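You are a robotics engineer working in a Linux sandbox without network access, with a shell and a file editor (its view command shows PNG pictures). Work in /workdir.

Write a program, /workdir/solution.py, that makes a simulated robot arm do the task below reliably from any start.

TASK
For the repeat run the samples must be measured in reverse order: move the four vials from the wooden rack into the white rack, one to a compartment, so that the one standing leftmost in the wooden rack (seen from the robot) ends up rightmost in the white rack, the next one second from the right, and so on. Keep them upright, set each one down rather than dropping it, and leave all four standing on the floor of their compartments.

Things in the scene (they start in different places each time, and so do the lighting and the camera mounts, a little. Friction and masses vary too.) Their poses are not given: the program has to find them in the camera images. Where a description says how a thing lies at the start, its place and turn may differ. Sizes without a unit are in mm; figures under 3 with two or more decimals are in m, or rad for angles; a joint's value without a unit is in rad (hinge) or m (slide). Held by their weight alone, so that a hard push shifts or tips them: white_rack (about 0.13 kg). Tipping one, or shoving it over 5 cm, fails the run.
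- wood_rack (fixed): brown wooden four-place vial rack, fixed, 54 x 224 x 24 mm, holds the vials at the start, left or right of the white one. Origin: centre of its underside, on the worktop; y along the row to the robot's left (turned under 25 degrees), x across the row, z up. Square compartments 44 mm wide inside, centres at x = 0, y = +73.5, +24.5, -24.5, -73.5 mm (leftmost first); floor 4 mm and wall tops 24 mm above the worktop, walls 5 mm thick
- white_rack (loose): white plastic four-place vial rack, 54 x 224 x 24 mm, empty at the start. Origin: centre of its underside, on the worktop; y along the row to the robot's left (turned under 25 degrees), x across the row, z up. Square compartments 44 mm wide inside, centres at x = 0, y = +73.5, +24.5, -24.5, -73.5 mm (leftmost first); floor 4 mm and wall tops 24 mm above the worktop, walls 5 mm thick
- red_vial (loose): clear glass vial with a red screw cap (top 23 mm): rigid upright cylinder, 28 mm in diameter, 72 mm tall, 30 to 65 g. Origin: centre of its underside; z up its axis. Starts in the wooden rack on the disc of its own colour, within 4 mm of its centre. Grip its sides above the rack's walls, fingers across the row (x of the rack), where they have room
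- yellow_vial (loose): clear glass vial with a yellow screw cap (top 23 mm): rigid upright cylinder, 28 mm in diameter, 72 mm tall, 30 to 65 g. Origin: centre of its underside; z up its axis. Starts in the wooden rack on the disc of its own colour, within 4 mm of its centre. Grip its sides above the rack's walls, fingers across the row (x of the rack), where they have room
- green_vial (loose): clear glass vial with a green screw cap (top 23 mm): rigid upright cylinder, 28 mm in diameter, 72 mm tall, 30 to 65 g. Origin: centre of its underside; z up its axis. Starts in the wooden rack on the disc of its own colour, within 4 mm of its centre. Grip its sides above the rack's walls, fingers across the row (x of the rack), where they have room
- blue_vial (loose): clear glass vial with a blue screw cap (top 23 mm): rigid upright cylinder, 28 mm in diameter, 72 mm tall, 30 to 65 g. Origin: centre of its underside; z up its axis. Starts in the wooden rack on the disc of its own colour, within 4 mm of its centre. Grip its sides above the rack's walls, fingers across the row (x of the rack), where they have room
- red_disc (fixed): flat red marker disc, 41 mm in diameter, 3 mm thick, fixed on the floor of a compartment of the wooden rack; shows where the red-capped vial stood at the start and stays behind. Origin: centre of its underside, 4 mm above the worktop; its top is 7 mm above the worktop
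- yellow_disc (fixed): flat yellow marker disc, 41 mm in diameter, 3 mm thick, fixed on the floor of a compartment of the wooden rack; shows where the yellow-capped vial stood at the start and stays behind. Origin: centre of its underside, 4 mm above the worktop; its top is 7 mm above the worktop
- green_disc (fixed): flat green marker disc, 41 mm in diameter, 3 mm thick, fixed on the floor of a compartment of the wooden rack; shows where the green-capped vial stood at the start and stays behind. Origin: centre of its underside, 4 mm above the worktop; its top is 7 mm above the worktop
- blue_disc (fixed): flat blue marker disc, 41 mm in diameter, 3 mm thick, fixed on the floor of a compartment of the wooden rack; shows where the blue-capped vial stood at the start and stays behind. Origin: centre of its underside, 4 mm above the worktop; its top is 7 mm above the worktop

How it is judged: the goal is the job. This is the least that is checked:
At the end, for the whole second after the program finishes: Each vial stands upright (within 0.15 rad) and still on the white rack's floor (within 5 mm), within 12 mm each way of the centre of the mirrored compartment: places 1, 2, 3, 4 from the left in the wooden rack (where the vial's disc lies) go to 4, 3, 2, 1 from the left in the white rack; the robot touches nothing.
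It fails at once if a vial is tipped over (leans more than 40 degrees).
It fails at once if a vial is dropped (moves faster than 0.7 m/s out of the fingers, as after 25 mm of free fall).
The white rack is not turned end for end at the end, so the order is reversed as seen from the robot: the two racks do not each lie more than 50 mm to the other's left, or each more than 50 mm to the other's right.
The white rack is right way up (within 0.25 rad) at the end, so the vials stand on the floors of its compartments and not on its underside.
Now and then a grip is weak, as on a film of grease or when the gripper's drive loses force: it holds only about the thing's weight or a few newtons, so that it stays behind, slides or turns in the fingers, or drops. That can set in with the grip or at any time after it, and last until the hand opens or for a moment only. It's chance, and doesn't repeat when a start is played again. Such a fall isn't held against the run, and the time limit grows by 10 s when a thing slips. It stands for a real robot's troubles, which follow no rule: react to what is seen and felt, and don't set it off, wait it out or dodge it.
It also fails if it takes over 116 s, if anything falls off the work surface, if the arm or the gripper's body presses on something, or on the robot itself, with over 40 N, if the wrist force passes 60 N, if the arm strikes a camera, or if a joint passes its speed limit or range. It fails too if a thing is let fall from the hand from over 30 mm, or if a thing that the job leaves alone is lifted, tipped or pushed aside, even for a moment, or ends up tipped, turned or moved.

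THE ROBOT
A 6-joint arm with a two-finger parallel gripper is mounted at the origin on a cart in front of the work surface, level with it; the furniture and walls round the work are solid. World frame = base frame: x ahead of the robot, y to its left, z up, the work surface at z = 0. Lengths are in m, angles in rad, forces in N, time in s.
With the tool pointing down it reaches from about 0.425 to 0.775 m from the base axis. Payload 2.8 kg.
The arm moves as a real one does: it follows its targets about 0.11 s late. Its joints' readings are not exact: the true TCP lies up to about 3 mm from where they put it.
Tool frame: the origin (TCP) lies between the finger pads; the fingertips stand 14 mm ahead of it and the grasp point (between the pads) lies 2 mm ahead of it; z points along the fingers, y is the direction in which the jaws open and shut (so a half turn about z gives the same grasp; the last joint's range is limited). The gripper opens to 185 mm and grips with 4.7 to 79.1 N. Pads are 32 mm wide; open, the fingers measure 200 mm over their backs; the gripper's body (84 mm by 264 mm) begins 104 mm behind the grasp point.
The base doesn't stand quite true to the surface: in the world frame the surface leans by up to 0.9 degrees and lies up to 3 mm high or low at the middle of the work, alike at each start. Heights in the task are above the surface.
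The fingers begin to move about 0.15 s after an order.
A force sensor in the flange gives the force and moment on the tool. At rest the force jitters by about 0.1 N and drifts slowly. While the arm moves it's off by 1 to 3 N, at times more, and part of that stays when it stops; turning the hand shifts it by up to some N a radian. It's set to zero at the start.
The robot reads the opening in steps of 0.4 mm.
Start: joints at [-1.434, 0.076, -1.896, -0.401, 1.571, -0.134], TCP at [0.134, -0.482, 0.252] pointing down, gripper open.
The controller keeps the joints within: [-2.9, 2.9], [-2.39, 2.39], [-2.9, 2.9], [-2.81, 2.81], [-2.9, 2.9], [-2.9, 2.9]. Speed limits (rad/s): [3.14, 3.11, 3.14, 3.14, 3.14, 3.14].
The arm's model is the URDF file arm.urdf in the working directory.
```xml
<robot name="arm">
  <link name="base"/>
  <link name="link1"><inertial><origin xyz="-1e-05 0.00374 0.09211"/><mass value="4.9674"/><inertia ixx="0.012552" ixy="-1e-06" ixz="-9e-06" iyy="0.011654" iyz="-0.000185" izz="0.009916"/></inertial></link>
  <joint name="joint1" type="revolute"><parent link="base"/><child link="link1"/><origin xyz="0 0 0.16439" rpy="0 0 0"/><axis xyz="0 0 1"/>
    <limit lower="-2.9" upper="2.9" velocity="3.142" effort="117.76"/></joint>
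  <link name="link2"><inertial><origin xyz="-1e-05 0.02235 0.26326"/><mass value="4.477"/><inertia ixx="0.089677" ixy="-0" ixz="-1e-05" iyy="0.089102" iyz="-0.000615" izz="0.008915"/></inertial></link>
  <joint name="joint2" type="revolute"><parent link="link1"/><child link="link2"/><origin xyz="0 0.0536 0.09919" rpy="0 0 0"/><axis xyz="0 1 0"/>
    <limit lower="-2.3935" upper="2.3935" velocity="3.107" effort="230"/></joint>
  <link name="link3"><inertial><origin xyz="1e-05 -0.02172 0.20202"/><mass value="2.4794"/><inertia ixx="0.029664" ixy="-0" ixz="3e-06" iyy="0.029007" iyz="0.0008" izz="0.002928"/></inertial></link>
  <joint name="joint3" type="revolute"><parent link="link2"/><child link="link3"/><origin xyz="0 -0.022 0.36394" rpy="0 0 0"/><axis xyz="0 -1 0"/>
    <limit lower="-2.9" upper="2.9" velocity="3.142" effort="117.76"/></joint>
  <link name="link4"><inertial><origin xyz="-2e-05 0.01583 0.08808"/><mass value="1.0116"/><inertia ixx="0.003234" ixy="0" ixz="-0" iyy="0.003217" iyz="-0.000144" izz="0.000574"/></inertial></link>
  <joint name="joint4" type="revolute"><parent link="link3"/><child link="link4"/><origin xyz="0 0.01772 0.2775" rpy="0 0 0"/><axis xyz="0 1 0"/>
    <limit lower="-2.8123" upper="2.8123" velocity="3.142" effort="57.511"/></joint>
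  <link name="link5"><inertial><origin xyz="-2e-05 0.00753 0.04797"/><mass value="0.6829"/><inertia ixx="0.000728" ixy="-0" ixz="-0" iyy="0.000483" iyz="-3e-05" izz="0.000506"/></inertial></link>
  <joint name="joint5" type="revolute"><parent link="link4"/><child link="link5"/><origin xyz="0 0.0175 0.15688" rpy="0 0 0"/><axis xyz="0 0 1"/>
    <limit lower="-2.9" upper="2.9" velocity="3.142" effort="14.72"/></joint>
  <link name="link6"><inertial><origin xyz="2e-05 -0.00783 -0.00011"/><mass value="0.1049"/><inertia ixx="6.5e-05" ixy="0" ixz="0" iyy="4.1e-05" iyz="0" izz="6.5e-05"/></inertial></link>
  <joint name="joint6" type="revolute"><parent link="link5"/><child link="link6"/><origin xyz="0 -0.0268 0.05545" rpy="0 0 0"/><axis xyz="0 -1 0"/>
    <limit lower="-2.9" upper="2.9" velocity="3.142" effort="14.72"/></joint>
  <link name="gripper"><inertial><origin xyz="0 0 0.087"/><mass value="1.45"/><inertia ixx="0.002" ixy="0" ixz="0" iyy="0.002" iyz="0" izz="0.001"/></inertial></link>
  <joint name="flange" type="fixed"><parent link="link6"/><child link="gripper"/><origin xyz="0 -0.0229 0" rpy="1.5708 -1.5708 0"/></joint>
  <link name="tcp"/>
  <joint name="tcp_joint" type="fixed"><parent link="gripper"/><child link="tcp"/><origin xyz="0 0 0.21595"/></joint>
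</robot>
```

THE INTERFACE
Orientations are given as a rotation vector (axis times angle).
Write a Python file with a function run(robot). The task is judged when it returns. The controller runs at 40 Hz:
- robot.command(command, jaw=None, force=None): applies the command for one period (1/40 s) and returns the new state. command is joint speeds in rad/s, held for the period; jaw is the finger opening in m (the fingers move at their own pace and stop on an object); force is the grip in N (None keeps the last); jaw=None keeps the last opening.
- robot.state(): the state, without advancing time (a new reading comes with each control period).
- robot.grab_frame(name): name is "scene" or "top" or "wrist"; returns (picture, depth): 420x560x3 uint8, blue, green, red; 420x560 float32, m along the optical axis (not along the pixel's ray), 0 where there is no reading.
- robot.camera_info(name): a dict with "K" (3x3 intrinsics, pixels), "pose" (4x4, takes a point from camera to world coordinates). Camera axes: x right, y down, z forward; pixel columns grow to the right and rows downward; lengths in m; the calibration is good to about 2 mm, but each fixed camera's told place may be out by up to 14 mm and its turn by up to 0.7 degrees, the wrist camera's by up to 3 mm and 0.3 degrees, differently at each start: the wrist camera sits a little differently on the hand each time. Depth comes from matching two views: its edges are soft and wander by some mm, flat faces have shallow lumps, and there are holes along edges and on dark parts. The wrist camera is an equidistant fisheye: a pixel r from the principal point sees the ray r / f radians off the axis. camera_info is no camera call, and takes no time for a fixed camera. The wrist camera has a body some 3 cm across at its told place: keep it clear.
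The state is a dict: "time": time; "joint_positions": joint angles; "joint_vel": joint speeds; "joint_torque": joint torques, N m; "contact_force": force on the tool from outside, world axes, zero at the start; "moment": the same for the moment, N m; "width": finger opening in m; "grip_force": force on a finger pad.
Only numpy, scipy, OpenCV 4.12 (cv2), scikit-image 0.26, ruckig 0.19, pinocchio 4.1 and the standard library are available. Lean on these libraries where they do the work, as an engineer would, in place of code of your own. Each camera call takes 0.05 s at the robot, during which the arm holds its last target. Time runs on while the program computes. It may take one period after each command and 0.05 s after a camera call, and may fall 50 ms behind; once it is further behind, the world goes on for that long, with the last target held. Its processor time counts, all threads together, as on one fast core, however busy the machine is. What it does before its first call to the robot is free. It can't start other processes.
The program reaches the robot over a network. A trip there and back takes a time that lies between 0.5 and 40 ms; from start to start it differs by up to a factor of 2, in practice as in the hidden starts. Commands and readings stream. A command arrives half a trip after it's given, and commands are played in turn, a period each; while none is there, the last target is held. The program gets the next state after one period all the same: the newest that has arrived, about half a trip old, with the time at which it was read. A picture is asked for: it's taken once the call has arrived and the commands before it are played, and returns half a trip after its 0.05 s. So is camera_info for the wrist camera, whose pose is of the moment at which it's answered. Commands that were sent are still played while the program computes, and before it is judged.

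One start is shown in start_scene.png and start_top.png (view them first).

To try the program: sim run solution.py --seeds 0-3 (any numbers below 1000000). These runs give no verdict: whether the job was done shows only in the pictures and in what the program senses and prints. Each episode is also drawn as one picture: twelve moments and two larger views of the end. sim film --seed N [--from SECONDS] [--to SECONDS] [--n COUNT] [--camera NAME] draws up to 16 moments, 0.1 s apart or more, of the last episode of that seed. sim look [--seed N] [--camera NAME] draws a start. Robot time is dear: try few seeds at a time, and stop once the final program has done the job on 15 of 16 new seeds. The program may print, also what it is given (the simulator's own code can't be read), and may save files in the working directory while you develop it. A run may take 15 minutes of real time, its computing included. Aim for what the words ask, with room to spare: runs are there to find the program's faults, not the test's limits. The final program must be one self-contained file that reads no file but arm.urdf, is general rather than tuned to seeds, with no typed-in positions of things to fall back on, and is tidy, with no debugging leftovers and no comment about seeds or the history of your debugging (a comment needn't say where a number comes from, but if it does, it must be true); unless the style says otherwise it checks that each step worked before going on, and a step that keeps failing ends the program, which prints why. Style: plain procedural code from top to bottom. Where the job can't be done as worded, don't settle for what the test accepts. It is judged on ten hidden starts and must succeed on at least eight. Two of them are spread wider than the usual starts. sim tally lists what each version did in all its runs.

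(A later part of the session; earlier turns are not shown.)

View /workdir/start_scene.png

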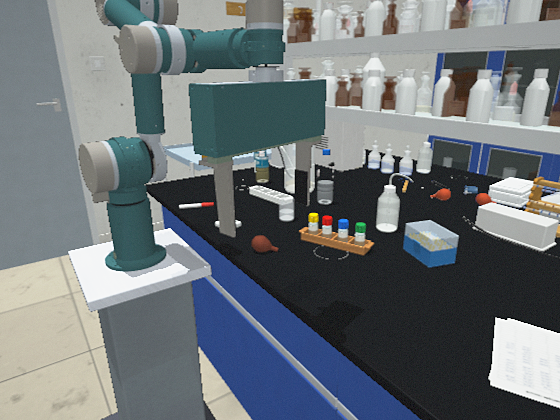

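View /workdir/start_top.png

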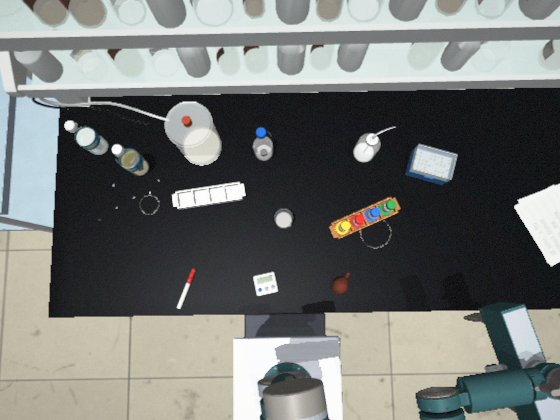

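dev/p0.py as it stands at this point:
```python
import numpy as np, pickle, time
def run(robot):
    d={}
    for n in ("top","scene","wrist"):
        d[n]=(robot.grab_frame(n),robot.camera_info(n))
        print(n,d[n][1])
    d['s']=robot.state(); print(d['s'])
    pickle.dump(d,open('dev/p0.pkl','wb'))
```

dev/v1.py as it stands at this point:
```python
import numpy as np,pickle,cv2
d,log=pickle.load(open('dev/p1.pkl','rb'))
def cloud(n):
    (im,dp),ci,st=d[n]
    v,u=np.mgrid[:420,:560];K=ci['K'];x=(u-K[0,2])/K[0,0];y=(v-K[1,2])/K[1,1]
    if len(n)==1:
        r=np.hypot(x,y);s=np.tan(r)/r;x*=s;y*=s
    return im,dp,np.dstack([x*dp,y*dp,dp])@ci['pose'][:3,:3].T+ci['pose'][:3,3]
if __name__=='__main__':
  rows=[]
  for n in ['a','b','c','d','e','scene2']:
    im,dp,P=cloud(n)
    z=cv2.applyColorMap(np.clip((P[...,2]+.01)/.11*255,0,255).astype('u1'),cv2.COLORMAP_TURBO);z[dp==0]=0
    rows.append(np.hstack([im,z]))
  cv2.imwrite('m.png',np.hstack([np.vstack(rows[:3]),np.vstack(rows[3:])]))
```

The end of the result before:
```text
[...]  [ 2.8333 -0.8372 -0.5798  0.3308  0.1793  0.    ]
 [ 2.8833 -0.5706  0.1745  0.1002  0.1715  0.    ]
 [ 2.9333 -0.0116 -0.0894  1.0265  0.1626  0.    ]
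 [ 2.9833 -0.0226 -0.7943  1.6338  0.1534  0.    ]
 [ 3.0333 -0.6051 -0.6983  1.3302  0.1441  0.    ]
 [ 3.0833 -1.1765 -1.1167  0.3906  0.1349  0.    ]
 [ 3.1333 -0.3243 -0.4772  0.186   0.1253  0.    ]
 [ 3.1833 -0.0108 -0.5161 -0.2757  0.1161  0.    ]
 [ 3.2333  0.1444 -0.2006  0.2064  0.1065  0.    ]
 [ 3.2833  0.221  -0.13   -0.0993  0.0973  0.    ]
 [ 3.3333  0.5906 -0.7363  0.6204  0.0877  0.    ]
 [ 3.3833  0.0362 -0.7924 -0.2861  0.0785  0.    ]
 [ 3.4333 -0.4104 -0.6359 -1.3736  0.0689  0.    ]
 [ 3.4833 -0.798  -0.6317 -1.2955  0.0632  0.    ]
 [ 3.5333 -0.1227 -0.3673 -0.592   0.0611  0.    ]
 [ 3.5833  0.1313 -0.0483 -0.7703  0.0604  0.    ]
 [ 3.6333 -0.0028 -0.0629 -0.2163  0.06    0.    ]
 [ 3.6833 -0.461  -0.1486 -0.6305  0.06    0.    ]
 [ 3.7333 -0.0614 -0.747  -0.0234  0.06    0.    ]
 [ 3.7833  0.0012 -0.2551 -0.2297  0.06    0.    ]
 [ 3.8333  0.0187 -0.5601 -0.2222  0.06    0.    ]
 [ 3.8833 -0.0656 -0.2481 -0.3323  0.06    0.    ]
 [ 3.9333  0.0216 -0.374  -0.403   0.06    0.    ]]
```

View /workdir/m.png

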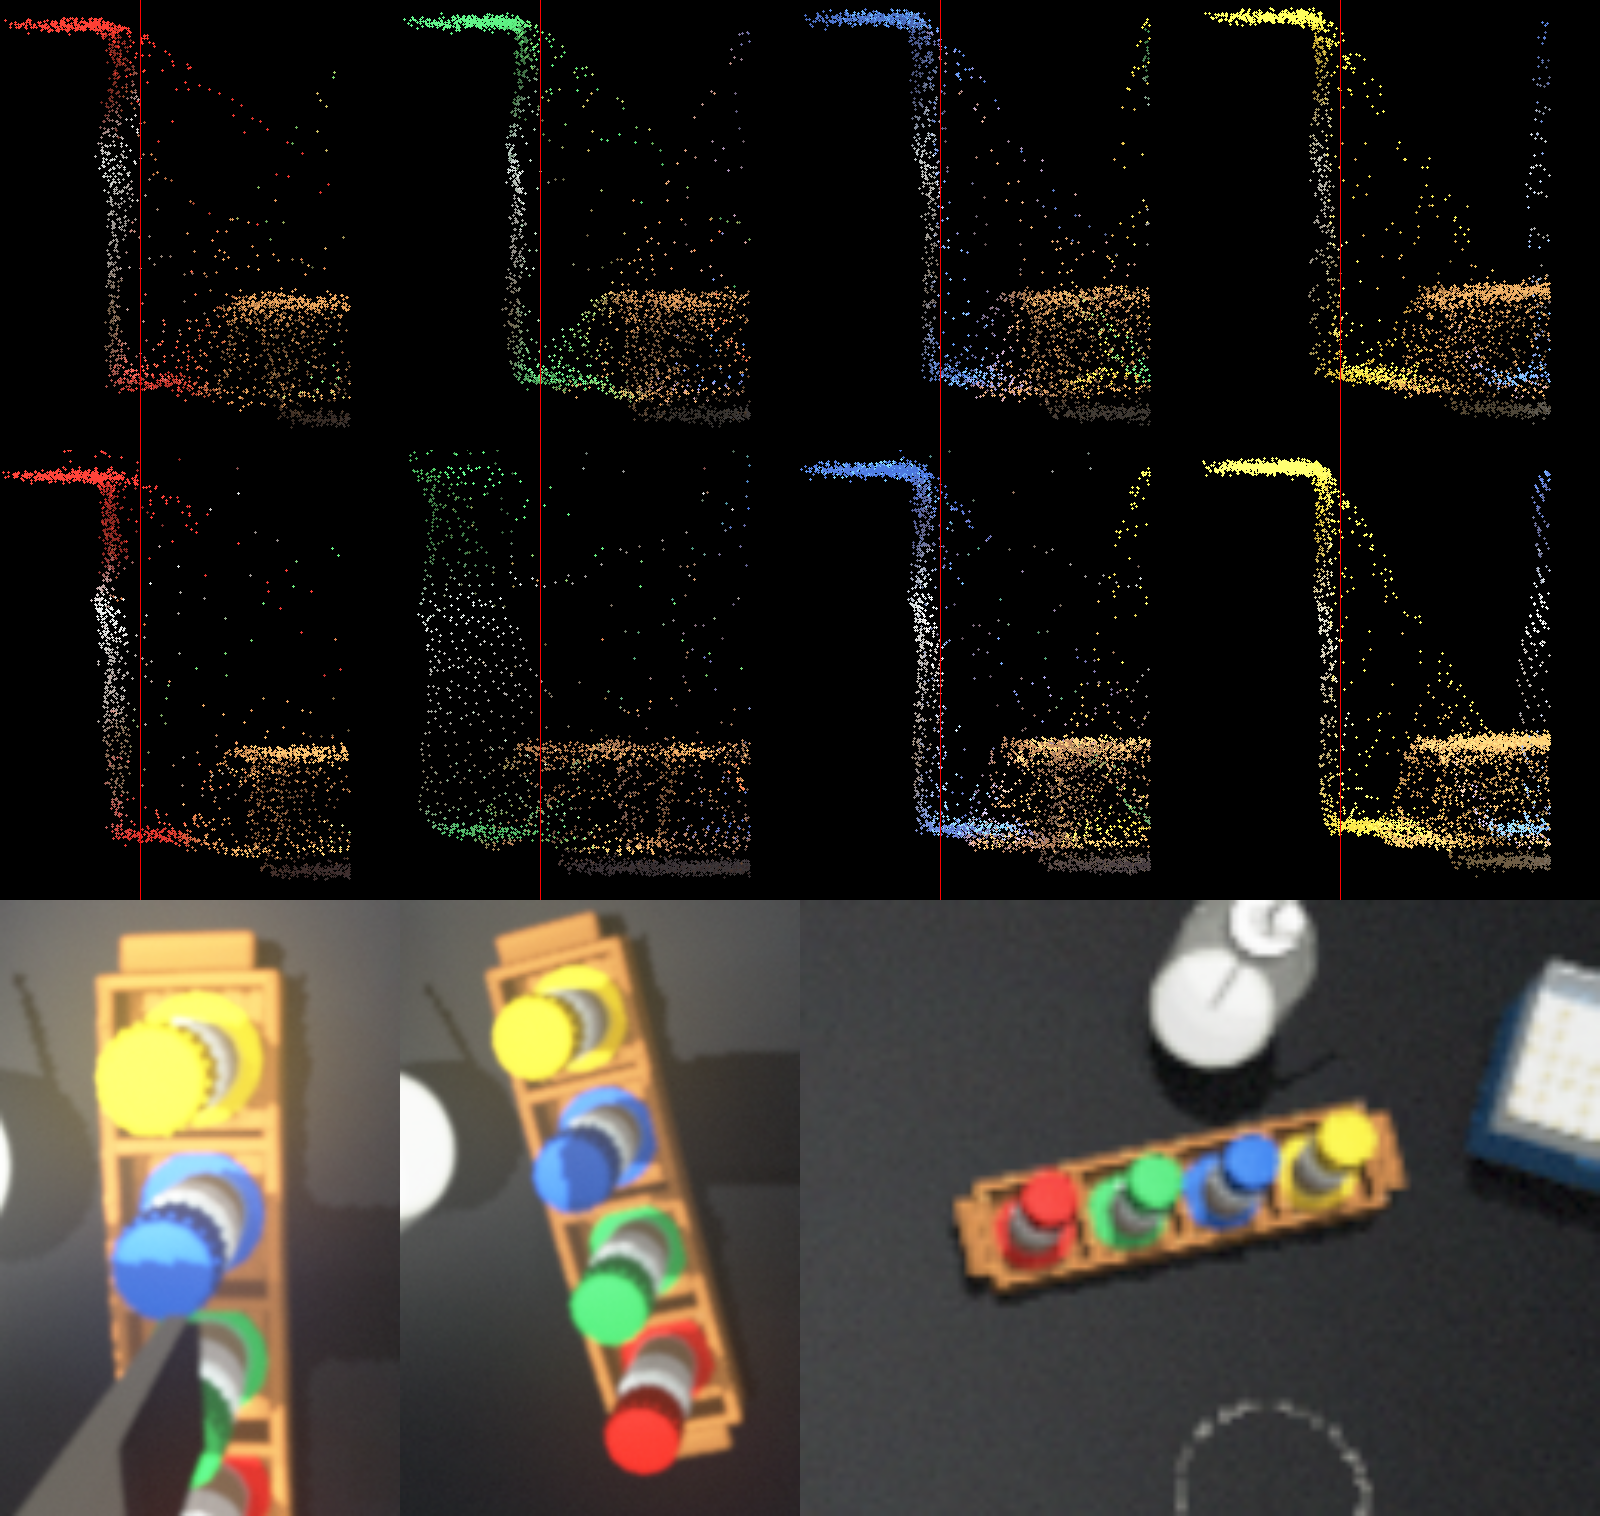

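```bash
cd /workdir; cat > solution.py <<'E'
"""Move four vials from the wooden rack to the white rack in reverse order.

The top camera finds the racks roughly; the wrist camera measures racks, vials and clutter.
For every grip and release the hand's turn is chosen so that its long body clears the clutter
and its fingers clear the other vials. Each step is checked by sight or by touch.

A hand pose is [x, y, z, yaw, tilt]: yaw is the heading of the tool's x axis and tilt a turn
about the jaw axis, which always stays level. A vial is (centre of its top, unit axis).
A rack is [x, y, yaw].
"""
from types import SimpleNamespace

import cv2
import numpy as np
import pinocchio as pin
from scipy.optimize import least_squares
from scipy.spatial import cKDTree

RATE = 40
UP = np.array([0.0, 0.0, 1.0])

VIAL_RADIUS, VIAL_HEIGHT, CAP_HEIGHT = 0.014, 0.072, 0.023
RACK_HALF = np.array([0.027, 0.112])
RACK_FLOOR, RACK_HEIGHT, PITCH = 0.004, 0.024, 0.049
SLOTS = PITCH * np.array([1.5, 0.5, -0.5, -1.5])  # along the row, leftmost first
HUES = {"red": (-8, 7), "yellow": (25, 38), "green": (50, 85), "blue": (98, 125)}
WORK_AREA = np.array([[0.25, -0.65], [0.88, 0.65]])  # the ground that the hand can cover

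PAD_HALF, FINGER_TIP, FINGER_THICKNESS = 0.016, 0.014, 0.009
BODY_HALF_X, BODY_HALF_Y, BODY_FRONT, BODY_BACK = 0.042, 0.132, -0.102, -0.216
LINK_RADIUS, CAMERA_RADIUS = 0.06, 0.02

GRIP_DEPTH = 0.020  # from the top of the vial down to the TCP
GRIP_FORCE = 25.0
CARRY_HEIGHT, SURVEY_HEIGHT = 0.155, 0.28
BODY_MARGIN, FINGER_MARGIN = 0.025, 0.010  # the clearances that count as full room
LEAST_ROOM = 0.2  # share of those margins below which a pose is refused
UPRIGHT = 0.12  # rad
ATTEMPTS = 4

MODEL = pin.buildModelFromUrdf("arm.urdf")
DATA = MODEL.createData()
TCP = MODEL.getFrameId("tcp")


class Failure(Exception):
    """The job cannot go on; the message says why."""


def report(cell, text):
    print(f"{cell.state['time']:6.1f} s  {text}")


# ---------------------------------------------------------------- geometry

def rotation(pose):
    return pin.rpy.rpyToMatrix(0, 0, pose[3]) @ np.diag([1.0, -1, -1]) @ pin.rpy.rpyToMatrix(0, pose[4], 0)


def to_world(pose, points):
    return points @ rotation(pose).T + pose[:3]


def at_height(cell, pose, height):
    return np.r_[pose[:2], table_z(cell.table, pose) + height, pose[3:]]


def table_z(plane, points):
    return points[..., :2] @ plane[:2] + plane[2]


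def rack_axes(rack):
    c, s = np.cos(rack[2]), np.sin(rack[2])
    return np.array([[c, -s], [s, c]])


def in_rack_frame(rack, points):
    return (points[..., :2] - rack[:2]) @ rack_axes(rack)


def over_rack(rack, points, margin):
    return (abs(in_rack_frame(rack, points)) < RACK_HALF + margin).all(-1)


def wall_distance(local):
    """Distance from points in a rack's frame to the nearest wall's centre line."""
    return np.minimum(abs(abs(local[:, 0]) - PITCH / 2), abs((local[:, 1] + PITCH / 2) % PITCH - PITCH / 2))


def vial_distance(vial, points):
    """Signed distance from points to the surface of a vial."""
    top, axis = vial
    offset = points - (top - axis * VIAL_HEIGHT / 2)
    along = offset @ axis
    side = np.linalg.norm(offset - along[:, None] * axis, axis=1) - VIAL_RADIUS
    end = abs(along) - VIAL_HEIGHT / 2
    return np.hypot(np.maximum(side, 0), np.maximum(end, 0)) + np.minimum(np.maximum(side, end), 0)


def lean(vial):
    return np.arccos(np.clip(vial[1][2], -1, 1))


def box_surface(low, high, step):
    axes = [np.linspace(a, b, int(np.ceil((b - a) / step)) + 1) for a, b in zip(low, high)]
    points = np.stack(np.meshgrid(*axes), -1).reshape(-1, 3)
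    return points[(np.isclose(points, low) | np.isclose(points, high)).any(1)]


BODY = box_surface([-BODY_HALF_X, -BODY_HALF_Y, BODY_BACK], [BODY_HALF_X, BODY_HALF_Y, BODY_FRONT], 0.009)
FINGER = box_surface([-PAD_HALF, 0, BODY_FRONT], [PAD_HALF, FINGER_THICKNESS, FINGER_TIP], 0.005)


# ---------------------------------------------------------------- arm and gripper

def tcp_frame(q):
    pin.framesForwardKinematics(MODEL, DATA, q)
    return DATA.oMf[TCP].homogeneous.copy()


def joints_for(pose, q):
    """Joint angles for a hand pose on the branch of q, or None if it is out of reach."""
    goal, q = rotation(pose), q.copy()
    q[0] = np.arctan2(pose[1], pose[0])
    q[5] = q[0] - pose[3]
    for _ in range(30):
        frame = tcp_frame(q)
        error = np.r_[pose[:3] - frame[:3, 3], pin.log3(goal @ frame[:3, :3].T)]
        if abs(error).max() < 1e-6:
            return q if (abs(q) < [2.8, 2.2, 2.72, 2.4, 2.8, 2.8]).all() and q[2] < -0.3 else None
        step = np.linalg.solve(pin.computeFrameJacobian(MODEL, DATA, q, TCP, pin.LOCAL_WORLD_ALIGNED), error)
        q += step / max(1, abs(step).max() / 0.4)
    return None


def step_to(cell, pose):
    q = joints_for(pose, cell.q)
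    if q is None:
        raise Failure(f"the hand cannot reach {np.round(pose, 3)}")
    cell.state = cell.robot.command((q - cell.q) * RATE)
    cell.q, cell.pose = q, pose


def wait(cell, periods):
    for _ in range(periods):
        cell.state = cell.robot.command(np.zeros(6))


def settle(cell):
    wait(cell, 6)
    for _ in range(20):
        if abs(cell.state["joint_vel"]).max() < 0.015:
            return
        wait(cell, 1)


def holding(cell):
    return abs(cell.state["width"] - 2 * VIAL_RADIUS) < 0.004


def follow(cell, poses, force_limit):
    """Play one pose a period. Returns "done", "contact", or "lost" if a held vial has gone."""
    rest = cell.state["contact_force"].copy()
    played = [cell.pose]
    for pose in poses:
        step_to(cell, pose)
        played.append(pose)
        if cell.grip is not None and not holding(cell):
            return "lost"
        if np.linalg.norm(cell.state["contact_force"] - rest) > force_limit:
            for earlier in played[-2:-8:-1]:  # take back what the arm has not yet caught up with
                step_to(cell, earlier)
            return "contact"
    return "done"


def move(cell, goal, speed=0.5, force_limit=15.0):
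    """Straight, minimum-jerk move whose peak speed is at most `speed`."""
    change = goal - cell.pose
    qs = [joints_for(cell.pose + s * change, cell.q) for s in np.linspace(0, 1, 11)]
    if any(q is None for q in qs):
        raise Failure(f"the hand cannot reach {np.round(goal, 3)}")
    length, swing = np.linalg.norm(change[:3]), 10 * abs(np.diff(qs, axis=0)).max()
    duration = max(1.875 * length / speed, np.sqrt(5.8 * length / 1.5), 1.875 * swing / 2.0, np.sqrt(5.8 * swing / 6), 0.1)
    s = np.linspace(0, 1, int(duration * RATE) + 2)[1:, None]
    return follow(cell, cell.pose + s**3 * (10 - 15 * s + 6 * s * s) * change, force_limit)


def feel_down(cell, distance):
    """Creep downward until something is felt."""
    drop = np.arange(0, distance, 0.010 / RATE)[1:, None]
    return follow(cell, cell.pose - drop * np.r_[UP, 0, 0], 4.0)


def set_jaws(cell, opening, pause=True):
    cell.state = cell.robot.command(np.zeros(6), jaw=opening, force=GRIP_FORCE)
    cell.opening, cell.grip = opening, None
    if not pause:
        return
    for _ in range(2 * RATE):
        if abs(cell.state["width"] - opening) < 0.0015:
            return
        wait(cell, 1)
    raise Failure("the fingers do not reach their opening")


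def close_jaws(cell):
    """Close on a vial; True if the fingers come to rest on something of its width."""
    cell.state = cell.robot.command(np.zeros(6), jaw=0.010, force=GRIP_FORCE)
    cell.opening = 2 * VIAL_RADIUS
    for _ in range(RATE):
        wait(cell, 1)
        if cell.state["grip_force"] > 0.8 * GRIP_FORCE:
            break
    wait(cell, 3)
    return holding(cell)


# ---------------------------------------------------------------- pictures

def back_project(depth, K, fisheye):
    """Points in the camera's frame, one for each pixel."""
    v, u = np.indices(depth.shape)
    x, y = (u - K[0, 2]) / K[0, 0], (v - K[1, 2]) / K[1, 1]
    angle = np.maximum(np.hypot(x, y), 1e-9)
    stretch = np.tan(angle) / angle if fisheye else 1.0
    return np.dstack([x * stretch, y * stretch, np.ones_like(x)]) * depth[..., None]


def transform(frame, points):
    return points @ frame[:3, :3].T + frame[:3, 3]


def make_view(picture, depth, points, usable, eye):
    """The usable points of a picture that lie in the work area, with the worktop's plane."""
    spread = cv2.dilate(depth, None) - cv2.erode(np.where(depth > 0, depth, 99).astype(np.float32), None)
    usable = usable & (depth > 0) & (points[..., 2] > -0.05)
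    usable &= ((points[..., :2] > WORK_AREA[0]) & (points[..., :2] < WORK_AREA[1])).all(-1)
    points = points[usable]
    plane, sample = np.zeros(3), points[::15]
    for tolerance in (0.035, 0.012, 0.005, 0.003):
        flat = sample[abs(sample[:, 2] - table_z(plane, sample)) < tolerance]
        if len(flat) < 100:
            raise Failure("the worktop is not in the picture")
        plane = np.linalg.lstsq(np.c_[flat[:, :2], np.ones(len(flat))], flat[:, 2], rcond=None)[0]
    return SimpleNamespace(points=points, height=points[:, 2] - table_z(plane, points), plane=plane, eye=eye,
                           hsv=cv2.cvtColor(picture, cv2.COLOR_BGR2HSV)[usable].astype(int),
                           off_edge=(spread < 0.03 * depth)[usable])


def top_view(cell):
    picture, depth = cell.robot.grab_frame("top")
    info = cell.robot.camera_info("top")
    points = transform(info["pose"], back_project(depth, info["K"], False))
    tcp = transform(np.linalg.inv(tcp_frame(cell.q)), points)
    hand = (np.hypot(tcp[..., 0], tcp[..., 1]) < 0.18) & (tcp[..., 2] < 0.05)
    return make_view(picture, depth, points, ~hand, info["pose"][:3, 3])


def wrist_view(cell):
    settle(cell)
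    picture, depth = cell.robot.grab_frame("wrist")
    wait(cell, 1)
    tool = transform(cell.mount, back_project(depth, cell.wrist_K, True))
    x, y, z = abs(tool[..., 0]), abs(tool[..., 1]) - cell.state["width"] / 2, tool[..., 2]
    fingers = (x < PAD_HALF + 0.003) & (y > -0.002) & (y < FINGER_THICKNESS + 0.005) & (z < FINGER_TIP + 0.004)
    hand = (fingers | (z < BODY_FRONT + 0.015) & (x < BODY_HALF_X + 0.03)) & (depth > 0)
    hand = cv2.dilate(hand.astype(np.uint8), np.ones((7, 7), np.uint8)) > 0
    frame = tcp_frame(cell.state["joint_positions"])
    view = make_view(picture, depth, transform(frame, tool), ~hand & (depth > 0.08), transform(frame, cell.mount[:3, 3]))
    view.frame = frame
    return view


def calibrate_wrist(cell):
    """Correct the wrist camera's told place on the hand by where it sees the open fingers."""
    info = cell.robot.camera_info("wrist")
    cell.wrist_K = info["K"]
    cell.mount = np.linalg.inv(tcp_frame(cell.q)) @ info["pose"]
    depth = cell.robot.grab_frame("wrist")[1]
    seen = back_project(depth, cell.wrist_K, True)[depth > 0]
    for reach in (0.005, 0.003, 0.002):
        x, y, z = transform(cell.mount, seen).T
        shifts = []
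        for side in (1, -1):
            out = side * y - cell.state["width"] / 2
            finger = (z > -0.05) & (z < 0)
            edge = finger & (abs(x - PAD_HALF) < reach) & (out > 0.003) & (out < 0.007)
            pad = finger & (abs(x) < 0.010) & (abs(out) < reach)
            if edge.sum() < 20 or pad.sum() < 20:
                raise Failure("the wrist camera does not see the fingers where they should be")
            shifts.append([np.median(x[edge]) - PAD_HALF, side * np.median(out[pad])])
        cell.mount[:2, 3] -= np.mean(shifts, axis=0)


def cap_coloured(view, colour):
    low, high = HUES[colour]
    return ((view.hsv[:, 0] - low) % 180 <= high - low) & (view.hsv[:, 1] > 85) & (view.hsv[:, 2] > 45)


def match_rack(view, name):
    """Rough rack pose: the rack-sized rectangle best filled with its colour, bare around it."""
    saturation, value = view.hsv[:, 1], view.hsv[:, 2]
    coloured = (saturation < 60) & (value > 140) if name == "white" else (saturation > 85) & (value > 70)
    low = view.height < (0.04 if name == "white" else 0.095)
    size = 0.004
    index = ((view.points[coloured & low, :2] - WORK_AREA[0]) / size).astype(int)
    grid = np.zeros(((WORK_AREA[1] - WORK_AREA[0]) / size).astype(int) + 1, np.float32)
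    grid[tuple(index.T)] = 1
    offsets = np.stack(np.mgrid[-35:36, -35:36], -1) * size
    best, rack = 0, None
    for yaw in np.radians(np.arange(-36, 37, 2)):
        inside = over_rack(np.array([0, 0, yaw]), offsets, 0)
        around = over_rack(np.array([0, 0, yaw]), offsets, 0.018) & ~inside
        score = cv2.filter2D(grid, -1, inside / inside.sum() - around / around.sum(), borderType=cv2.BORDER_CONSTANT)
        if score.max() > best:
            best = score.max()
            rack = np.r_[WORK_AREA[0] + (np.array(np.unravel_index(score.argmax(), score.shape)) + 0.5) * size, yaw]
    if best < 0.35:
        raise Failure(f"the {name} rack is not in the picture")
    return rack


def fit_rack(cell, view, guess):
    """Refine a rack's pose on the tops of its walls; what is hidden stays as guessed."""
    points = view.points[(abs(view.height - RACK_HEIGHT) < 0.004) & over_rack(guess, view.points, 0.02)]
    for vial in cell.vials.values():
        points = points[vial_distance(vial, points) > 0.004]
    rack = guess
    for margin in (0.015, 0.004):
        local = abs(in_rack_frame(rack, points))
        walls = points[(local[:, 0] < RACK_HALF[0] + margin) & (local[:, 1] < 1.85 * PITCH)]
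        if len(walls) < 100:
            return guess
        rack = least_squares(lambda r: np.r_[wall_distance(in_rack_frame(r, walls)), (r - guess) * [2, 2, 0.2]],
                             rack, loss="soft_l1", f_scale=0.002, x_scale=[1, 1, 10], max_nfev=20).x
    return rack


def fit_vial(points, vial):
    """Refine a vial's pose on the depth points around it."""
    for reach in (0.007, 0.003):
        near = points[abs(vial_distance(vial, points)) < reach]
        if len(near) < 30:
            break
        near = near[::1 + len(near) // 600]
        top, axis = vial
        across = np.linalg.svd(axis[None])[2][1:]

        def shifted(p):
            turned = axis + p[3:] @ across / VIAL_HEIGHT
            return top + p[:3], turned / np.linalg.norm(turned)

        vial = shifted(least_squares(lambda p: np.r_[vial_distance(shifted(p), near), 0.2 * p], np.zeros(5),
                                     loss="soft_l1", f_scale=0.0007, max_nfev=15).x)
    return vial


def find_vial(cell, view, colour, near, radius):
    """The vial of a colour whose cap is within `radius` of `near`, however it lies, or None."""
    raised = (view.height > 0.011) & (np.linalg.norm(view.points - near, axis=1) < radius + VIAL_HEIGHT)
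    points, coloured = view.points[raised], cap_coloured(view, colour)[raised]
    if cell.clutter is not None:
        free = cell.clutter.query(points, distance_upper_bound=0.005)[0] > 0.005
        points, coloured = points[free], coloured[free]
    cap = points[coloured & (np.linalg.norm(points - near, axis=1) < radius)]
    if len(cap) < 40:
        return None
    tree, seeds = cKDTree(cap), cap[::1 + len(cap) // 200]
    cap = cap[tree.query_ball_point(seeds[tree.query_ball_point(seeds, 0.016, return_length=True).argmax()], 0.025)]
    sight = np.median(cap, axis=0) - view.eye
    centre = np.median(cap, axis=0) + 0.010 * sight / np.linalg.norm(sight)
    points = points[np.linalg.norm(points - centre, axis=1) < VIAL_HEIGHT]

    def support(vial, tolerance):
        return (abs(vial_distance(vial, points)) < tolerance).sum()

    axes = [UP] + [np.array([np.sin(a) * np.cos(b), np.sin(a) * np.sin(b), np.cos(a)])
                   for a in np.radians(np.arange(15, 121, 15))
                   for b in np.linspace(0, 2 * np.pi, int(24 * np.sin(a)) + 1)[1:]]
    guesses = [(centre + axis * CAP_HEIGHT / 2, axis) for axis in axes]
    guesses = guesses[:1] + sorted(guesses[1:], key=lambda guess: -support(guess, 0.003))[:2]
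    vial = max((fit_vial(points, guess) for guess in guesses), key=lambda fit: support(fit, 0.0012))
    on_cap = (abs(vial_distance(vial, cap)) < 0.003) & ((vial[0] - cap) @ vial[1] < CAP_HEIGHT + 0.005)
    return vial if on_cap.mean() > 0.6 and support(vial, 0.002) > 150 else None


# ---------------------------------------------------------------- clearance and planning

def raised_points(view, least):
    """[x, y, height] of what stands on the worktop, without the stray points along depth edges."""
    points = np.c_[view.points[:, :2], view.height][view.off_edge & (view.height > least)]
    return points[cKDTree(points).query(points, 5)[0][:, -1] < 0.009]


def map_clutter(cell, seen):
    """Index the obstacles: solid columns under all seen points, and the walls of both racks."""
    size = 0.004
    for rack in cell.racks.values():
        seen = seen[~(over_rack(rack, seen, 0.015) & (seen[:, 2] < 0.11))]
    cells, owner = np.unique(np.round(seen[:, :2] / size).astype(int), axis=0, return_inverse=True)
    tops = np.zeros(len(cells))
    np.maximum.at(tops, owner.ravel(), np.minimum(seen[:, 2], 0.6))
    layers = [np.c_[cells * size, tops - drop][tops > drop] for drop in np.arange(0, 0.6, 0.008)]
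    local = np.mgrid[-0.026:0.027:0.002, -0.112:0.113:0.002].reshape(2, -1).T
    walls = local[(wall_distance(local) < 0.0025) | (abs(local[:, 1]) > 2 * PITCH)]
    for rack in cell.racks.values():
        layers += [np.c_[walls @ rack_axes(rack).T + rack[:2], np.full(len(walls), z)]
                   for z in np.arange(RACK_HEIGHT, 0, -0.004)]
    points = np.vstack(layers)
    points[:, 2] += table_z(cell.table, points)
    cell.clutter = cKDTree(points, balanced_tree=False)


def gap(cell, points, enough, colour):
    """Least distance, up to `enough`, from points to anything but the vial of that colour."""
    gaps = [enough, cell.clutter.query(points, distance_upper_bound=enough)[0].min(),
            (points[:, 2] - table_z(cell.table, points)).min()]
    return min(gaps + [vial_distance(vial, points).min() for name, vial in cell.vials.items() if name != colour])


def body_room(cell, pose):
    """Clearance of the hand's body, the camera and the wrist, as a share of the margin."""
    if joints_for(pose, cell.q) is None:
        return -1.0
    joints = np.array([DATA.oMi[i].translation for i in (3, 4, 6)])
    links = np.vstack([np.linspace(joints[0], joints[1], 7), np.linspace(joints[1], joints[2], 7)])
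    body = to_world(pose, BODY)
    if np.hypot(*links[:, :2].T)[links[:, 2] < 0.3].min(initial=1) < 0.16 or np.hypot(*body[:, :2].T).min() < 0.16:
        return -1.0  # too near the robot's own column
    return min(gap(cell, body, BODY_MARGIN, None),
               gap(cell, links, BODY_MARGIN + LINK_RADIUS, None) - LINK_RADIUS,
               gap(cell, to_world(pose, cell.mount[None, :3, 3]), BODY_MARGIN + CAMERA_RADIUS, None) - CAMERA_RADIUS
               ) / BODY_MARGIN


def finger_room(cell, pose, opening, colour):
    finger = FINGER + [0, opening / 2, 0]
    return gap(cell, to_world(pose, np.vstack([finger, finger * [1, -1, 1]])), FINGER_MARGIN, colour) / FINGER_MARGIN


def best_pose(cell, colour, poses, rack):
    """The roomiest of the poses for the fingers to straddle a vial, across the row if possible."""
    best = SimpleNamespace(score=-np.inf, room=-1.0)
    penalties = [0.15 * abs(np.cos(pose[3] - rack[2])) + 0.03 * abs(pose[3] - cell.pose[3]) for pose in poses]
    for index in np.argsort(penalties):
        pose, penalty = poses[index], penalties[index]
        if 1 - penalty < best.score:
            break
        body = body_room(cell, pose)
        if body - penalty < best.score or joints_for(at_height(cell, pose, CARRY_HEIGHT), cell.q) is None:
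            continue
        for opening in (0.048, 0.042, 0.038, 0.035):
            room = min(body, finger_room(cell, pose, opening, colour), (opening / 2 - VIAL_RADIUS) / FINGER_MARGIN)
            if room - penalty > best.score:
                best = SimpleNamespace(score=room - penalty, room=room, pose=pose, opening=opening)
    return best


def all_yaws(rack):
    return rack[2] + np.radians(np.arange(-180, 181, 7.5))


def grip_pose(cell, vial, yaw, angle):
    """The pose that grips a vial below its top, the hand turned by `angle` from the vial's axis."""
    top, axis = vial
    tilt = angle
    if lean(vial) > UPRIGHT:
        tilt += np.arctan2(-axis[:2] @ [np.cos(yaw), np.sin(yaw)], axis[2])
    point = top - GRIP_DEPTH * axis
    lowest = table_z(cell.table, point) + 0.005 + FINGER_TIP * np.cos(tilt) + PAD_HALF * abs(np.sin(tilt))
    return np.r_[point[:2], max(point[2], lowest), yaw, tilt]


def in_hand(frame, vial):
    """A vial in the tool's frame, centred between the pads."""
    axis = vial[1] @ frame[:3, :3] * [1, 0, 1]
    return (vial[0] - frame[:3, 3]) @ frame[:3, :3] * [1, 0, 1], axis / np.linalg.norm(axis)


def frame_of(pose):
    return pin.SE3(rotation(pose), pose[:3]).homogeneous


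def release_pose(grip, foot, yaw):
    """The pose that stands a gripped vial upright on the point `foot`."""
    top, axis = grip
    pose = np.r_[0, 0, 0, yaw, np.arctan2(axis[0], -axis[2])]
    pose[:3] = foot + VIAL_HEIGHT * UP - rotation(pose) @ top
    return pose


def goal_of(cell, colour, plane):
    """The centre of the floor of a vial's compartment in the white rack."""
    rack = cell.racks["white"]
    centre = rack[:2] + rack_axes(rack) @ [0, SLOTS[::-1][cell.order.index(colour)]]
    return np.r_[centre, table_z(plane, centre) + RACK_FLOOR]


def plan_release(cell, colour, grip):
    rack, foot = cell.racks["white"], goal_of(cell, colour, cell.table)
    return best_pose(cell, colour, [release_pose(grip, foot, yaw) for yaw in all_yaws(rack)], rack)


def plan_grip(cell, colour):
    """A grip that leaves room both where the vial is and where it goes."""
    vial, rack = cell.vials[colour], cell.racks["wooden"]
    if lean(vial) > UPRIGHT:
        yaws = np.arctan2(vial[1][1], vial[1][0]) + np.pi * np.arange(-2, 3)
    else:
        yaws = all_yaws(rack)
    best = None
    for angle in np.radians([0, 15, -15, 30, -30, 45, -45, 60, -60]):
        poses = [grip_pose(cell, vial, yaw, angle) for yaw in yaws]
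        plan = best_pose(cell, colour, [pose for pose in poses if abs(pose[4]) < 1.1], rack)
        if plan.room < LEAST_ROOM:
            continue
        grip = in_hand(frame_of(plan.pose), vial if lean(vial) > UPRIGHT else (vial[0], UP))
        plan.room, plan.angle = min(plan.room, plan_release(cell, colour, grip).room), angle
        if best is None or plan.room > best.room + 0.05:
            best = plan
        if best.room > 0.45:
            break
    if best is None or best.room < LEAST_ROOM:
        raise Failure(f"there is no room for the hand to move the {colour} vial")
    return best


def path_room(cell, corners, colour):
    room = 1.0
    for start, end in zip(corners, corners[1:]):
        steps = int((np.linalg.norm((end - start)[:3]) + 0.25 * np.linalg.norm((end - start)[3:])) / 0.02) + 2
        for pose in np.linspace(start, end, steps):
            room = min(room, body_room(cell, pose), finger_room(cell, pose, cell.opening, colour))
            if cell.grip is not None:
                foot = to_world(pose, (cell.grip[0] - cell.grip[1] * (VIAL_HEIGHT - VIAL_RADIUS))[None])
                room = min(room, (gap(cell, foot, 0.03, colour) - VIAL_RADIUS) / FINGER_MARGIN)
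            if room < LEAST_ROOM:
                return room
    return room


def travel(cell, goal, colour=None):
    """Go to a pose: directly if that is clear, else drawn back toward the robot or higher up."""
    start = cell.pose
    wanted = 0.9 * min(path_room(cell, [end, end], colour) for end in (start, goal))
    best, route = -np.inf, None
    for back, rise in ((0, 0), (0.04, 0), (0.08, 0), (0.12, 0), (0.04, 0.05), (0.08, 0.05), (0.12, 0.12), (0, 0.12)):
        limit = max(start[0], goal[0]) - back
        vias = [np.r_[min(end[0], limit), end[1], end[2] + rise, end[3:]] for end in (start, goal)]
        corners = [start, *vias, goal]
        room = path_room(cell, corners, colour)
        if room > best:
            best, route = room, corners
        if best >= max(wanted, LEAST_ROOM):
            break
    if best < LEAST_ROOM:
        raise Failure(f"there is no clear way to {np.round(goal, 3)}")
    for corner in route[1:]:
        outcome = move(cell, corner) if abs(corner - cell.pose).max() > 1e-6 else "done"
        if outcome == "contact":
            raise Failure("the hand met an obstacle that the cameras did not show")
        if outcome == "lost":
            return False
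    return True


# ---------------------------------------------------------------- steps of the job

def survey(cell, spot):
    """A wrist view of a spot from high up, the shut fingers standing off to the robot's side."""
    set_jaws(cell, 0.004, pause=False)
    for back in (0.07, 0.11, 0.15, 0.19, 0.03, -0.01, -0.05):
        pose = at_height(cell, np.r_[spot[0] - back, spot[1] + 0.05, 0, -np.pi / 2, 0], SURVEY_HEIGHT)
        if min(body_room(cell, pose), body_room(cell, pose + [0.03, 0, 0, 0, 0])) > 0.99:
            travel(cell, pose)
            return wrist_view(cell)
    raise Failure(f"the wrist camera cannot be brought over {np.round(spot[:2], 3)}")


def explore(cell):
    """Find the racks, the vials in their order, and the clutter."""
    top = top_view(cell)
    rough = {name: match_rack(top, name) for name in ("wooden", "white")}
    cell.table, cell.racks = top.plane, dict(rough)
    from_top = raised_points(top, 0.025)
    map_clutter(cell, from_top)

    views = {}
    for name in sorted(rough, key=lambda name: rough[name][1]):
        views[name] = survey(cell, rough[name])
        cell.racks[name] = fit_rack(cell, views[name], match_rack(views[name], name))
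        if np.linalg.norm(cell.racks[name][:2] - rough[name][:2]) > 0.05:
            raise Failure(f"the cameras disagree on where the {name} rack is")
        report(cell, f"{name} rack at {np.round(cell.racks[name], 4)}")
    cell.table = np.mean([view.plane for view in views.values()], axis=0)
    from_top[:, :2] += np.mean([cell.racks[name][:2] - rough[name][:2] for name in rough], axis=0)
    map_clutter(cell, np.vstack([from_top] + [raised_points(view, 0.008) for view in views.values()]))

    wooden = cell.racks["wooden"]
    for colour in HUES:
        vial = find_vial(cell, views["wooden"], colour, np.r_[wooden[:2], VIAL_HEIGHT], RACK_HALF[1])
        if vial is None:
            raise Failure(f"the {colour} vial is not in the wooden rack")
        cell.vials[colour] = vial
    cell.order = sorted(HUES, key=lambda colour: -in_rack_frame(wooden, cell.vials[colour][0])[1])
    report(cell, f"vials from the left: {', '.join(cell.order)}")


def look_at(cell, colour):
    """Measure a vial again where it was last seen; False if it is not there."""
    vial = find_vial(cell, wrist_view(cell), colour, cell.vials[colour][0], 0.05)
    if vial is not None:
        cell.vials[colour] = vial
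    return vial is not None


def look_in_hand(cell, colour):
    """Measure the held vial. Returns the view and how far the vial has shifted (None if gone)."""
    view = wrist_view(cell)
    vial = find_vial(cell, view, colour, cell.pose[:3], 0.05)
    if vial is None or not holding(cell):
        return view, None
    top, axis = in_hand(view.frame, vial)
    if axis @ cell.grip[1] > np.cos(0.06):  # within the noise of the measurement
        top, axis = top + (cell.grip[1] - axis) * VIAL_HEIGHT / 3, cell.grip[1]
    shift = np.linalg.norm(top - cell.grip[0])
    cell.grip, cell.vials[colour] = (top, axis), vial
    return view, shift


def rise(cell):
    return move(cell, at_height(cell, cell.pose, CARRY_HEIGHT), speed=0.25)


def pick(cell, colour):
    """Grip a vial and lift it. Returns what went wrong, or None."""
    for _ in range(ATTEMPTS):
        plan, before = plan_grip(cell, colour), cell.vials[colour]
        set_jaws(cell, plan.opening, pause=False)
        travel(cell, at_height(cell, plan.pose, CARRY_HEIGHT))
        if not look_at(cell, colour):
            return "it is not where it was seen"
        vial = cell.vials[colour]
        if np.linalg.norm(vial[0] - before[0]) < 0.005 and vial[1] @ before[1] > np.cos(UPRIGHT):
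            break
    else:
        return "it does not keep still"
    report(cell, f"{colour}: gripping at {np.round(plan.pose, 3)}, room {plan.room:.2f}")
    pose = grip_pose(cell, vial, plan.pose[3], plan.angle)
    if move(cell, pose, speed=0.15, force_limit=8.0) != "done":
        rise(cell)
        return "the hand met something on its way down"
    settle(cell)
    if not close_jaws(cell):
        set_jaws(cell, plan.opening)
        rise(cell)
        return "the fingers did not close on it"
    standing = lean(vial) <= UPRIGHT
    cell.grip = in_hand(frame_of(pose), (vial[0], UP) if standing else vial)
    del cell.vials[colour]
    outcome = rise(cell)
    shift = look_in_hand(cell, colour)[1] if outcome == "done" else None
    cell.vials.pop(colour, None)
    if shift is None:
        set_jaws(cell, plan.opening)
        rise(cell)
        return "it did not come up with the hand"
    if shift > 0.005 and standing:
        set_down(cell, vial[0] - VIAL_HEIGHT * vial[1], plan.opening)
        return f"it slid {1000 * shift:.0f} mm in the fingers, so it was put back"
    return None


def set_down(cell, foot, opening):
    """Lower the held vial until it is felt to stand on `foot`, let go and rise."""
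    pose = release_pose(cell.grip, foot, cell.pose[3])
    outcome = move(cell, pose + np.r_[0.004 * UP, 0, 0], speed=0.15, force_limit=8.0)
    if outcome == "done":
        settle(cell)
        outcome = feel_down(cell, 0.012)
    report(cell, f"set down: {outcome}, {1000 * (cell.pose[2] - pose[2]):.1f} mm from the expected height")
    if outcome == "contact" and cell.pose[2] - pose[2] > 0.008:
        rise(cell)
        return False
    set_jaws(cell, opening)
    rise(cell)
    return True


def place(cell, colour):
    """Carry the held vial to its compartment and stand it there. Returns what went wrong, or None."""
    for _ in range(ATTEMPTS):
        plan = plan_release(cell, colour, cell.grip)
        if plan.room < LEAST_ROOM:
            raise Failure(f"there is no room for the hand to set the {colour} vial down")
        if not travel(cell, at_height(cell, plan.pose, CARRY_HEIGHT), colour):
            return "it fell from the fingers on the way"
        view, shift = look_in_hand(cell, colour)
        cell.vials.pop(colour, None)
        if shift is None:
            return "it is no longer in the fingers"
        cell.racks["white"] = fit_rack(cell, view, cell.racks["white"])
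        foot = goal_of(cell, colour, view.plane)
        pose = release_pose(cell.grip, foot, cell.pose[3])
        if np.linalg.norm(pose[:2] - plan.pose[:2]) > 0.006 or abs(pose[4] - plan.pose[4]) > 0.05:
            continue
        report(cell, f"{colour}: releasing at {np.round(pose, 3)}, room {plan.room:.2f}")
        move(cell, at_height(cell, pose, CARRY_HEIGHT))
        if set_down(cell, foot, plan.opening):
            cell.vials[colour] = (foot + VIAL_HEIGHT * UP, UP)
            return None if look_at(cell, colour) and in_place(cell, colour) else "it does not stand in its compartment"
    raise Failure(f"the {colour} vial does not go down into its compartment")


def in_place(cell, colour):
    top, axis = cell.vials[colour]
    error = top - VIAL_HEIGHT / 2 * (axis + UP) - goal_of(cell, colour, cell.table)
    return (lean((top, axis)) < UPRIGHT and abs(error[2]) < 0.006
            and abs(error[:2] @ rack_axes(cell.racks["white"])).max() < 0.0105)


def take_stock(cell, missing):
    """After a mishap, look from above until the missing vial is found, and update all else seen."""
    here, white, wooden = cell.pose[:2].copy(), cell.racks["white"], cell.racks["wooden"]
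    cell.vials.pop(missing, None)
    set_jaws(cell, 0.048)
    if cell.pose[2] < table_z(cell.table, cell.pose) + CARRY_HEIGHT - 0.005:
        rise(cell)
    for spot in (here, white[:2], wooden[:2], (white[:2] + wooden[:2]) / 2):
        view = survey(cell, spot)
        cell.racks["white"] = fit_rack(cell, view, cell.racks["white"])
        for colour in cell.order:
            near, radius = (np.r_[spot, 0], 0.4) if colour == missing else (cell.vials[colour][0], 0.1)
            vial = find_vial(cell, view, colour, near, radius)
            if vial is not None:
                cell.vials[colour] = vial
        if missing in cell.vials:
            top = cell.vials[missing][0]
            report(cell, f"{missing}: found at {np.round(top, 3)}, leaning {lean(cell.vials[missing]):.2f} rad")
            return
    raise Failure(f"the {missing} vial cannot be found")


def inspect(cell):
    """Measure the white rack and all four vials afresh."""
    view = survey(cell, cell.racks["white"])
    cell.racks["white"] = fit_rack(cell, view, cell.racks["white"])
    for colour in cell.order:
        vial = find_vial(cell, view, colour, cell.vials[colour][0], 0.1)
        if vial is None:
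            take_stock(cell, colour)
        else:
            cell.vials[colour] = vial


def reverse_vials(cell):
    calibrate_wrist(cell)
    explore(cell)
    tries = dict.fromkeys(cell.order, 0)
    while True:
        if all(in_place(cell, colour) for colour in cell.order):
            inspect(cell)
        waiting = [colour for colour in cell.order if not in_place(cell, colour)]
        if not waiting:
            return
        colour = waiting[0]
        tries[colour] += 1
        if tries[colour] > ATTEMPTS:
            raise Failure(f"the {colour} vial is not in its compartment after {ATTEMPTS} tries")
        trouble = pick(cell, colour) or place(cell, colour)
        report(cell, f"{colour}: {trouble or 'in place'}")
        if trouble:
            take_stock(cell, colour)


def run(robot):
    state = robot.state()
    q = np.array(state["joint_positions"])
    frame = tcp_frame(q)
    cell = SimpleNamespace(robot=robot, state=state, q=q, opening=state["width"], grip=None,
                           pose=np.r_[frame[:3, 3], np.arctan2(frame[1, 0], frame[0, 0]), 0],
                           mount=None, wrist_K=None, table=None, clutter=None, racks={}, vials={}, order=[])
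    try:
        reverse_vials(cell)
        report(cell, "done: all four vials stand in the white rack in reverse order")
    except Failure as reason:
        report(cell, f"stopped: {reason}")
E
cat > dev/hook.py <<'E'

# ---- development hooks
import pickle, time as _t, traceback
_run=run; _log=[]; _views=[]
class _R:
    def __init__(s,r): s.r=r
    def command(s,c,**k):
        st=s.r.command(c,**k); _log.append([st['time'],*st['contact_force'],st['width'],st['grip_force'],*tcp_frame(st['joint_positions'])[:3,3]]); return st
    def grab_frame(s,n):
        f=s.r.grab_frame(n); _views.append((n,f,s.r.state())); return f
    def __getattr__(s,n): return getattr(s.r,n)
_fv=find_vial
def find_vial(cell,view,colour,near,radius):
    v=_fv(cell,view,colour,near,radius)
    if VERB:
      if v is None: print('         fv',colour,None)
      else: print('         fv',colour,np.round(v[0]*1000,1),'lean %.3f'%lean(v),'tool',np.round((v[0]-view.frame[:3,3])@view.frame[:3,:3]*1000,1))
    return v
_fr=fit_rack
def fit_rack(cell,view,g):
    r=_fr(cell,view,g)
    if VERB: print('         rack d',np.round((r-g)*1000,1))
    return r
_cw=calibrate_wrist; _cell=[]
def calibrate_wrist(cell):
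    _cw(cell); _cell.append(cell)
    if VERB: print('mount',np.round(cell.mount[:3,3]*1000,1))
def run(robot):
    try: _run(_R(robot))
    except Exception: traceback.print_exc(); print(traceback.format_exc())
    c=_cell[0]
    for k,v in c.vials.items():
        if k in c.order:
            e=v[0]-VIAL_HEIGHT/2*(v[1]+UP)-goal_of(c,k,c.table); print('   end',k,np.round(np.r_[e[:2]@rack_axes(c.racks['white']),e[2]]*1000,1),round(lean(v),3),end='')
    print()
    d=dict(vars(c)); d.pop('robot')
    tag='%d'%(abs(c.racks['wooden'][:2]*1000).round()@[1000,1]); print('tag',tag)
    pickle.dump((np.array(_log),_views,d),open(f'dev/r{tag}.pkl','wb'))
E
cat > dev/mk.sh <<'E'
(cat solution.py; echo "VERB=${1:-0}"; cat dev/hook.py; [ -n "$2" ] && cat $2) > dev/t.py
E
cat > dev/off.py <<'E'
import sys;sys.path[:0]=['.','dev']
import time,pickle,numpy as np,solution as S
from types import SimpleNamespace as N
d0=pickle.load(open('dev/p0.pkl','rb'));d,_=pickle.load(open('dev/p1.pkl','rb'))
class R:
    cur=d0['wrist']+(d0['s'],)
    def grab_frame(s,n): return d['top'][0] if n=='top' else s.cur[0]
    def camera_info(s,n): return d['top'][1] if n=='top' else s.cur[1]
    def command(s,*a,**k): return s.cur[2]
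r=R();c=N(robot=r,state=d0['s'],q=d0['s']['joint_positions'],vials={},clutter=None,racks={},grip=None,opening=.004,pose=np.array([.134,-.48,.25,-1.3,0]))
S.calibrate_wrist(c);print(c.mount[:3,3])
def sv(cell,spot):
    r.cur=d['a' if spot[1]<0 else 'd'];return S.wrist_view(cell)
S.survey=sv
t=time.time();S.explore(c);print(time.time()-t,c.clutter.n)
for k,v in c.vials.items():print(k,v,S.lean(v),S.in_rack_frame(c.racks['wooden'],v[0]))
for k in c.order:
    t=time.time();p=S.plan_grip(c,k);g=S.in_hand(S.frame_of(p.pose),(c.vials[k][0],S.UP));p2=S.plan_release(c,k,g);t1=time.time()
    print(k,p,p2,t1-t,S.path_room(c,[S.at_height(c,x.pose,.155) for x in (p,p2)],k),time.time()-t1)
    c.vials[k]=(S.goal_of(c,k,c.table)+S.UP*.072,S.UP)
E
OMP_NUM_THREADS=1 python3 dev/off.py
```

```text
[ 0.08157514  0.00611384 -0.1963549 ]
   2.6 s  wooden rack at [ 0.6138 -0.2344  0.2145]
   8.1 s  white rack at [0.5801 0.2133 0.3244]
   8.1 s  vials from the left: red, green, blue, yellow
1.014127254486084 371670
red (array([ 0.599611  , -0.16205014,  0.08081395]), array([ 0.0123215 , -0.01028252,  0.99987122])) 0.016049039894949237 [0.00158713 0.07373349]
yellow (array([ 0.62980273, -0.30483301,  0.08250505]), array([0.01315962, 0.01630396, 0.99978048])) 0.020953736405655527 [ 0.00069036 -0.07220376]
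green (array([ 0.60809266, -0.21278783,  0.08151398]), array([-0.00141132, -0.01199907,  0.99992701])) 0.01208207903613337 [-0.00092696  0.02235324]
blue (array([ 0.61803488, -0.25869285,  0.08215984]), array([0.01687659, 0.02139275, 0.9996287 ])) 0.02725165549437604 [-0.00098516 -0.02461607]
red namespace(score=np.float64(0.9983119316158183), room=0.9999999999999998, pose=array([ 0.59936457, -0.16184449,  0.06081652, -1.35626895,  0.        ]), opening=0.048, angle=np.float64(0.0)) namespace(score=np.float64(0.8244677603567757), room=0.9999999999999998, pose=array([ 0.60326277,  0.14366876,  0.0557148 , -0.06832301,  0.        ]), opening=0.048) 0.1350545883178711 0.9999999999999998 0.16104841232299805
green namespace(score=np.float64(0.9781821487341862), room=np.float64(0.5428708093915208), pose=array([ 0.60812089, -0.21254785,  0.06151544, -1.22536925,  0.        ]), opening=0.048, angle=np.float64(0.0)) namespace(score=np.float64(0.414850239725261), room=np.float64(0.5428708093915208), pose=array([ 0.58799463,  0.19028977,  0.05523   , -2.03181842,  0.        ]), opening=0.042) 0.31533002853393555 0.9999999999999998 0.1400456428527832
blue namespace(score=np.float64(0.7689421901070652), room=np.float64(0.8782032901591281), pose=array([ 0.61769735, -0.25912071,  0.06216727, -0.70177048,  0.        ]), opening=0.048, angle=np.float64(0.0)) namespace(score=np.float64(0.7768934522248075), room=np.float64(0.8894500130746977), pose=array([ 0.57229657,  0.23653045,  0.05475229, -0.59192178,  0.        ]), opening=0.048) 0.4665181636810303 0.9999999999999998 0.1380012035369873
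yellow namespace(score=np.float64(0.8518199948532225), room=0.9999999999999998, pose=array([ 0.62953954, -0.30515909,  0.06250944, -2.2725668 ,  0.        ]), opening=0.048, angle=np.float64(0.0)) namespace(score=np.float64(0.9517157691870013), room=0.9999999999999998, pose=array([ 0.55689586,  0.28263637,  0.05426558, -0.98462087,  0.        ]), opening=0.048) 0.12494540214538574 0.9999999999999998 0.20563101768493652
```

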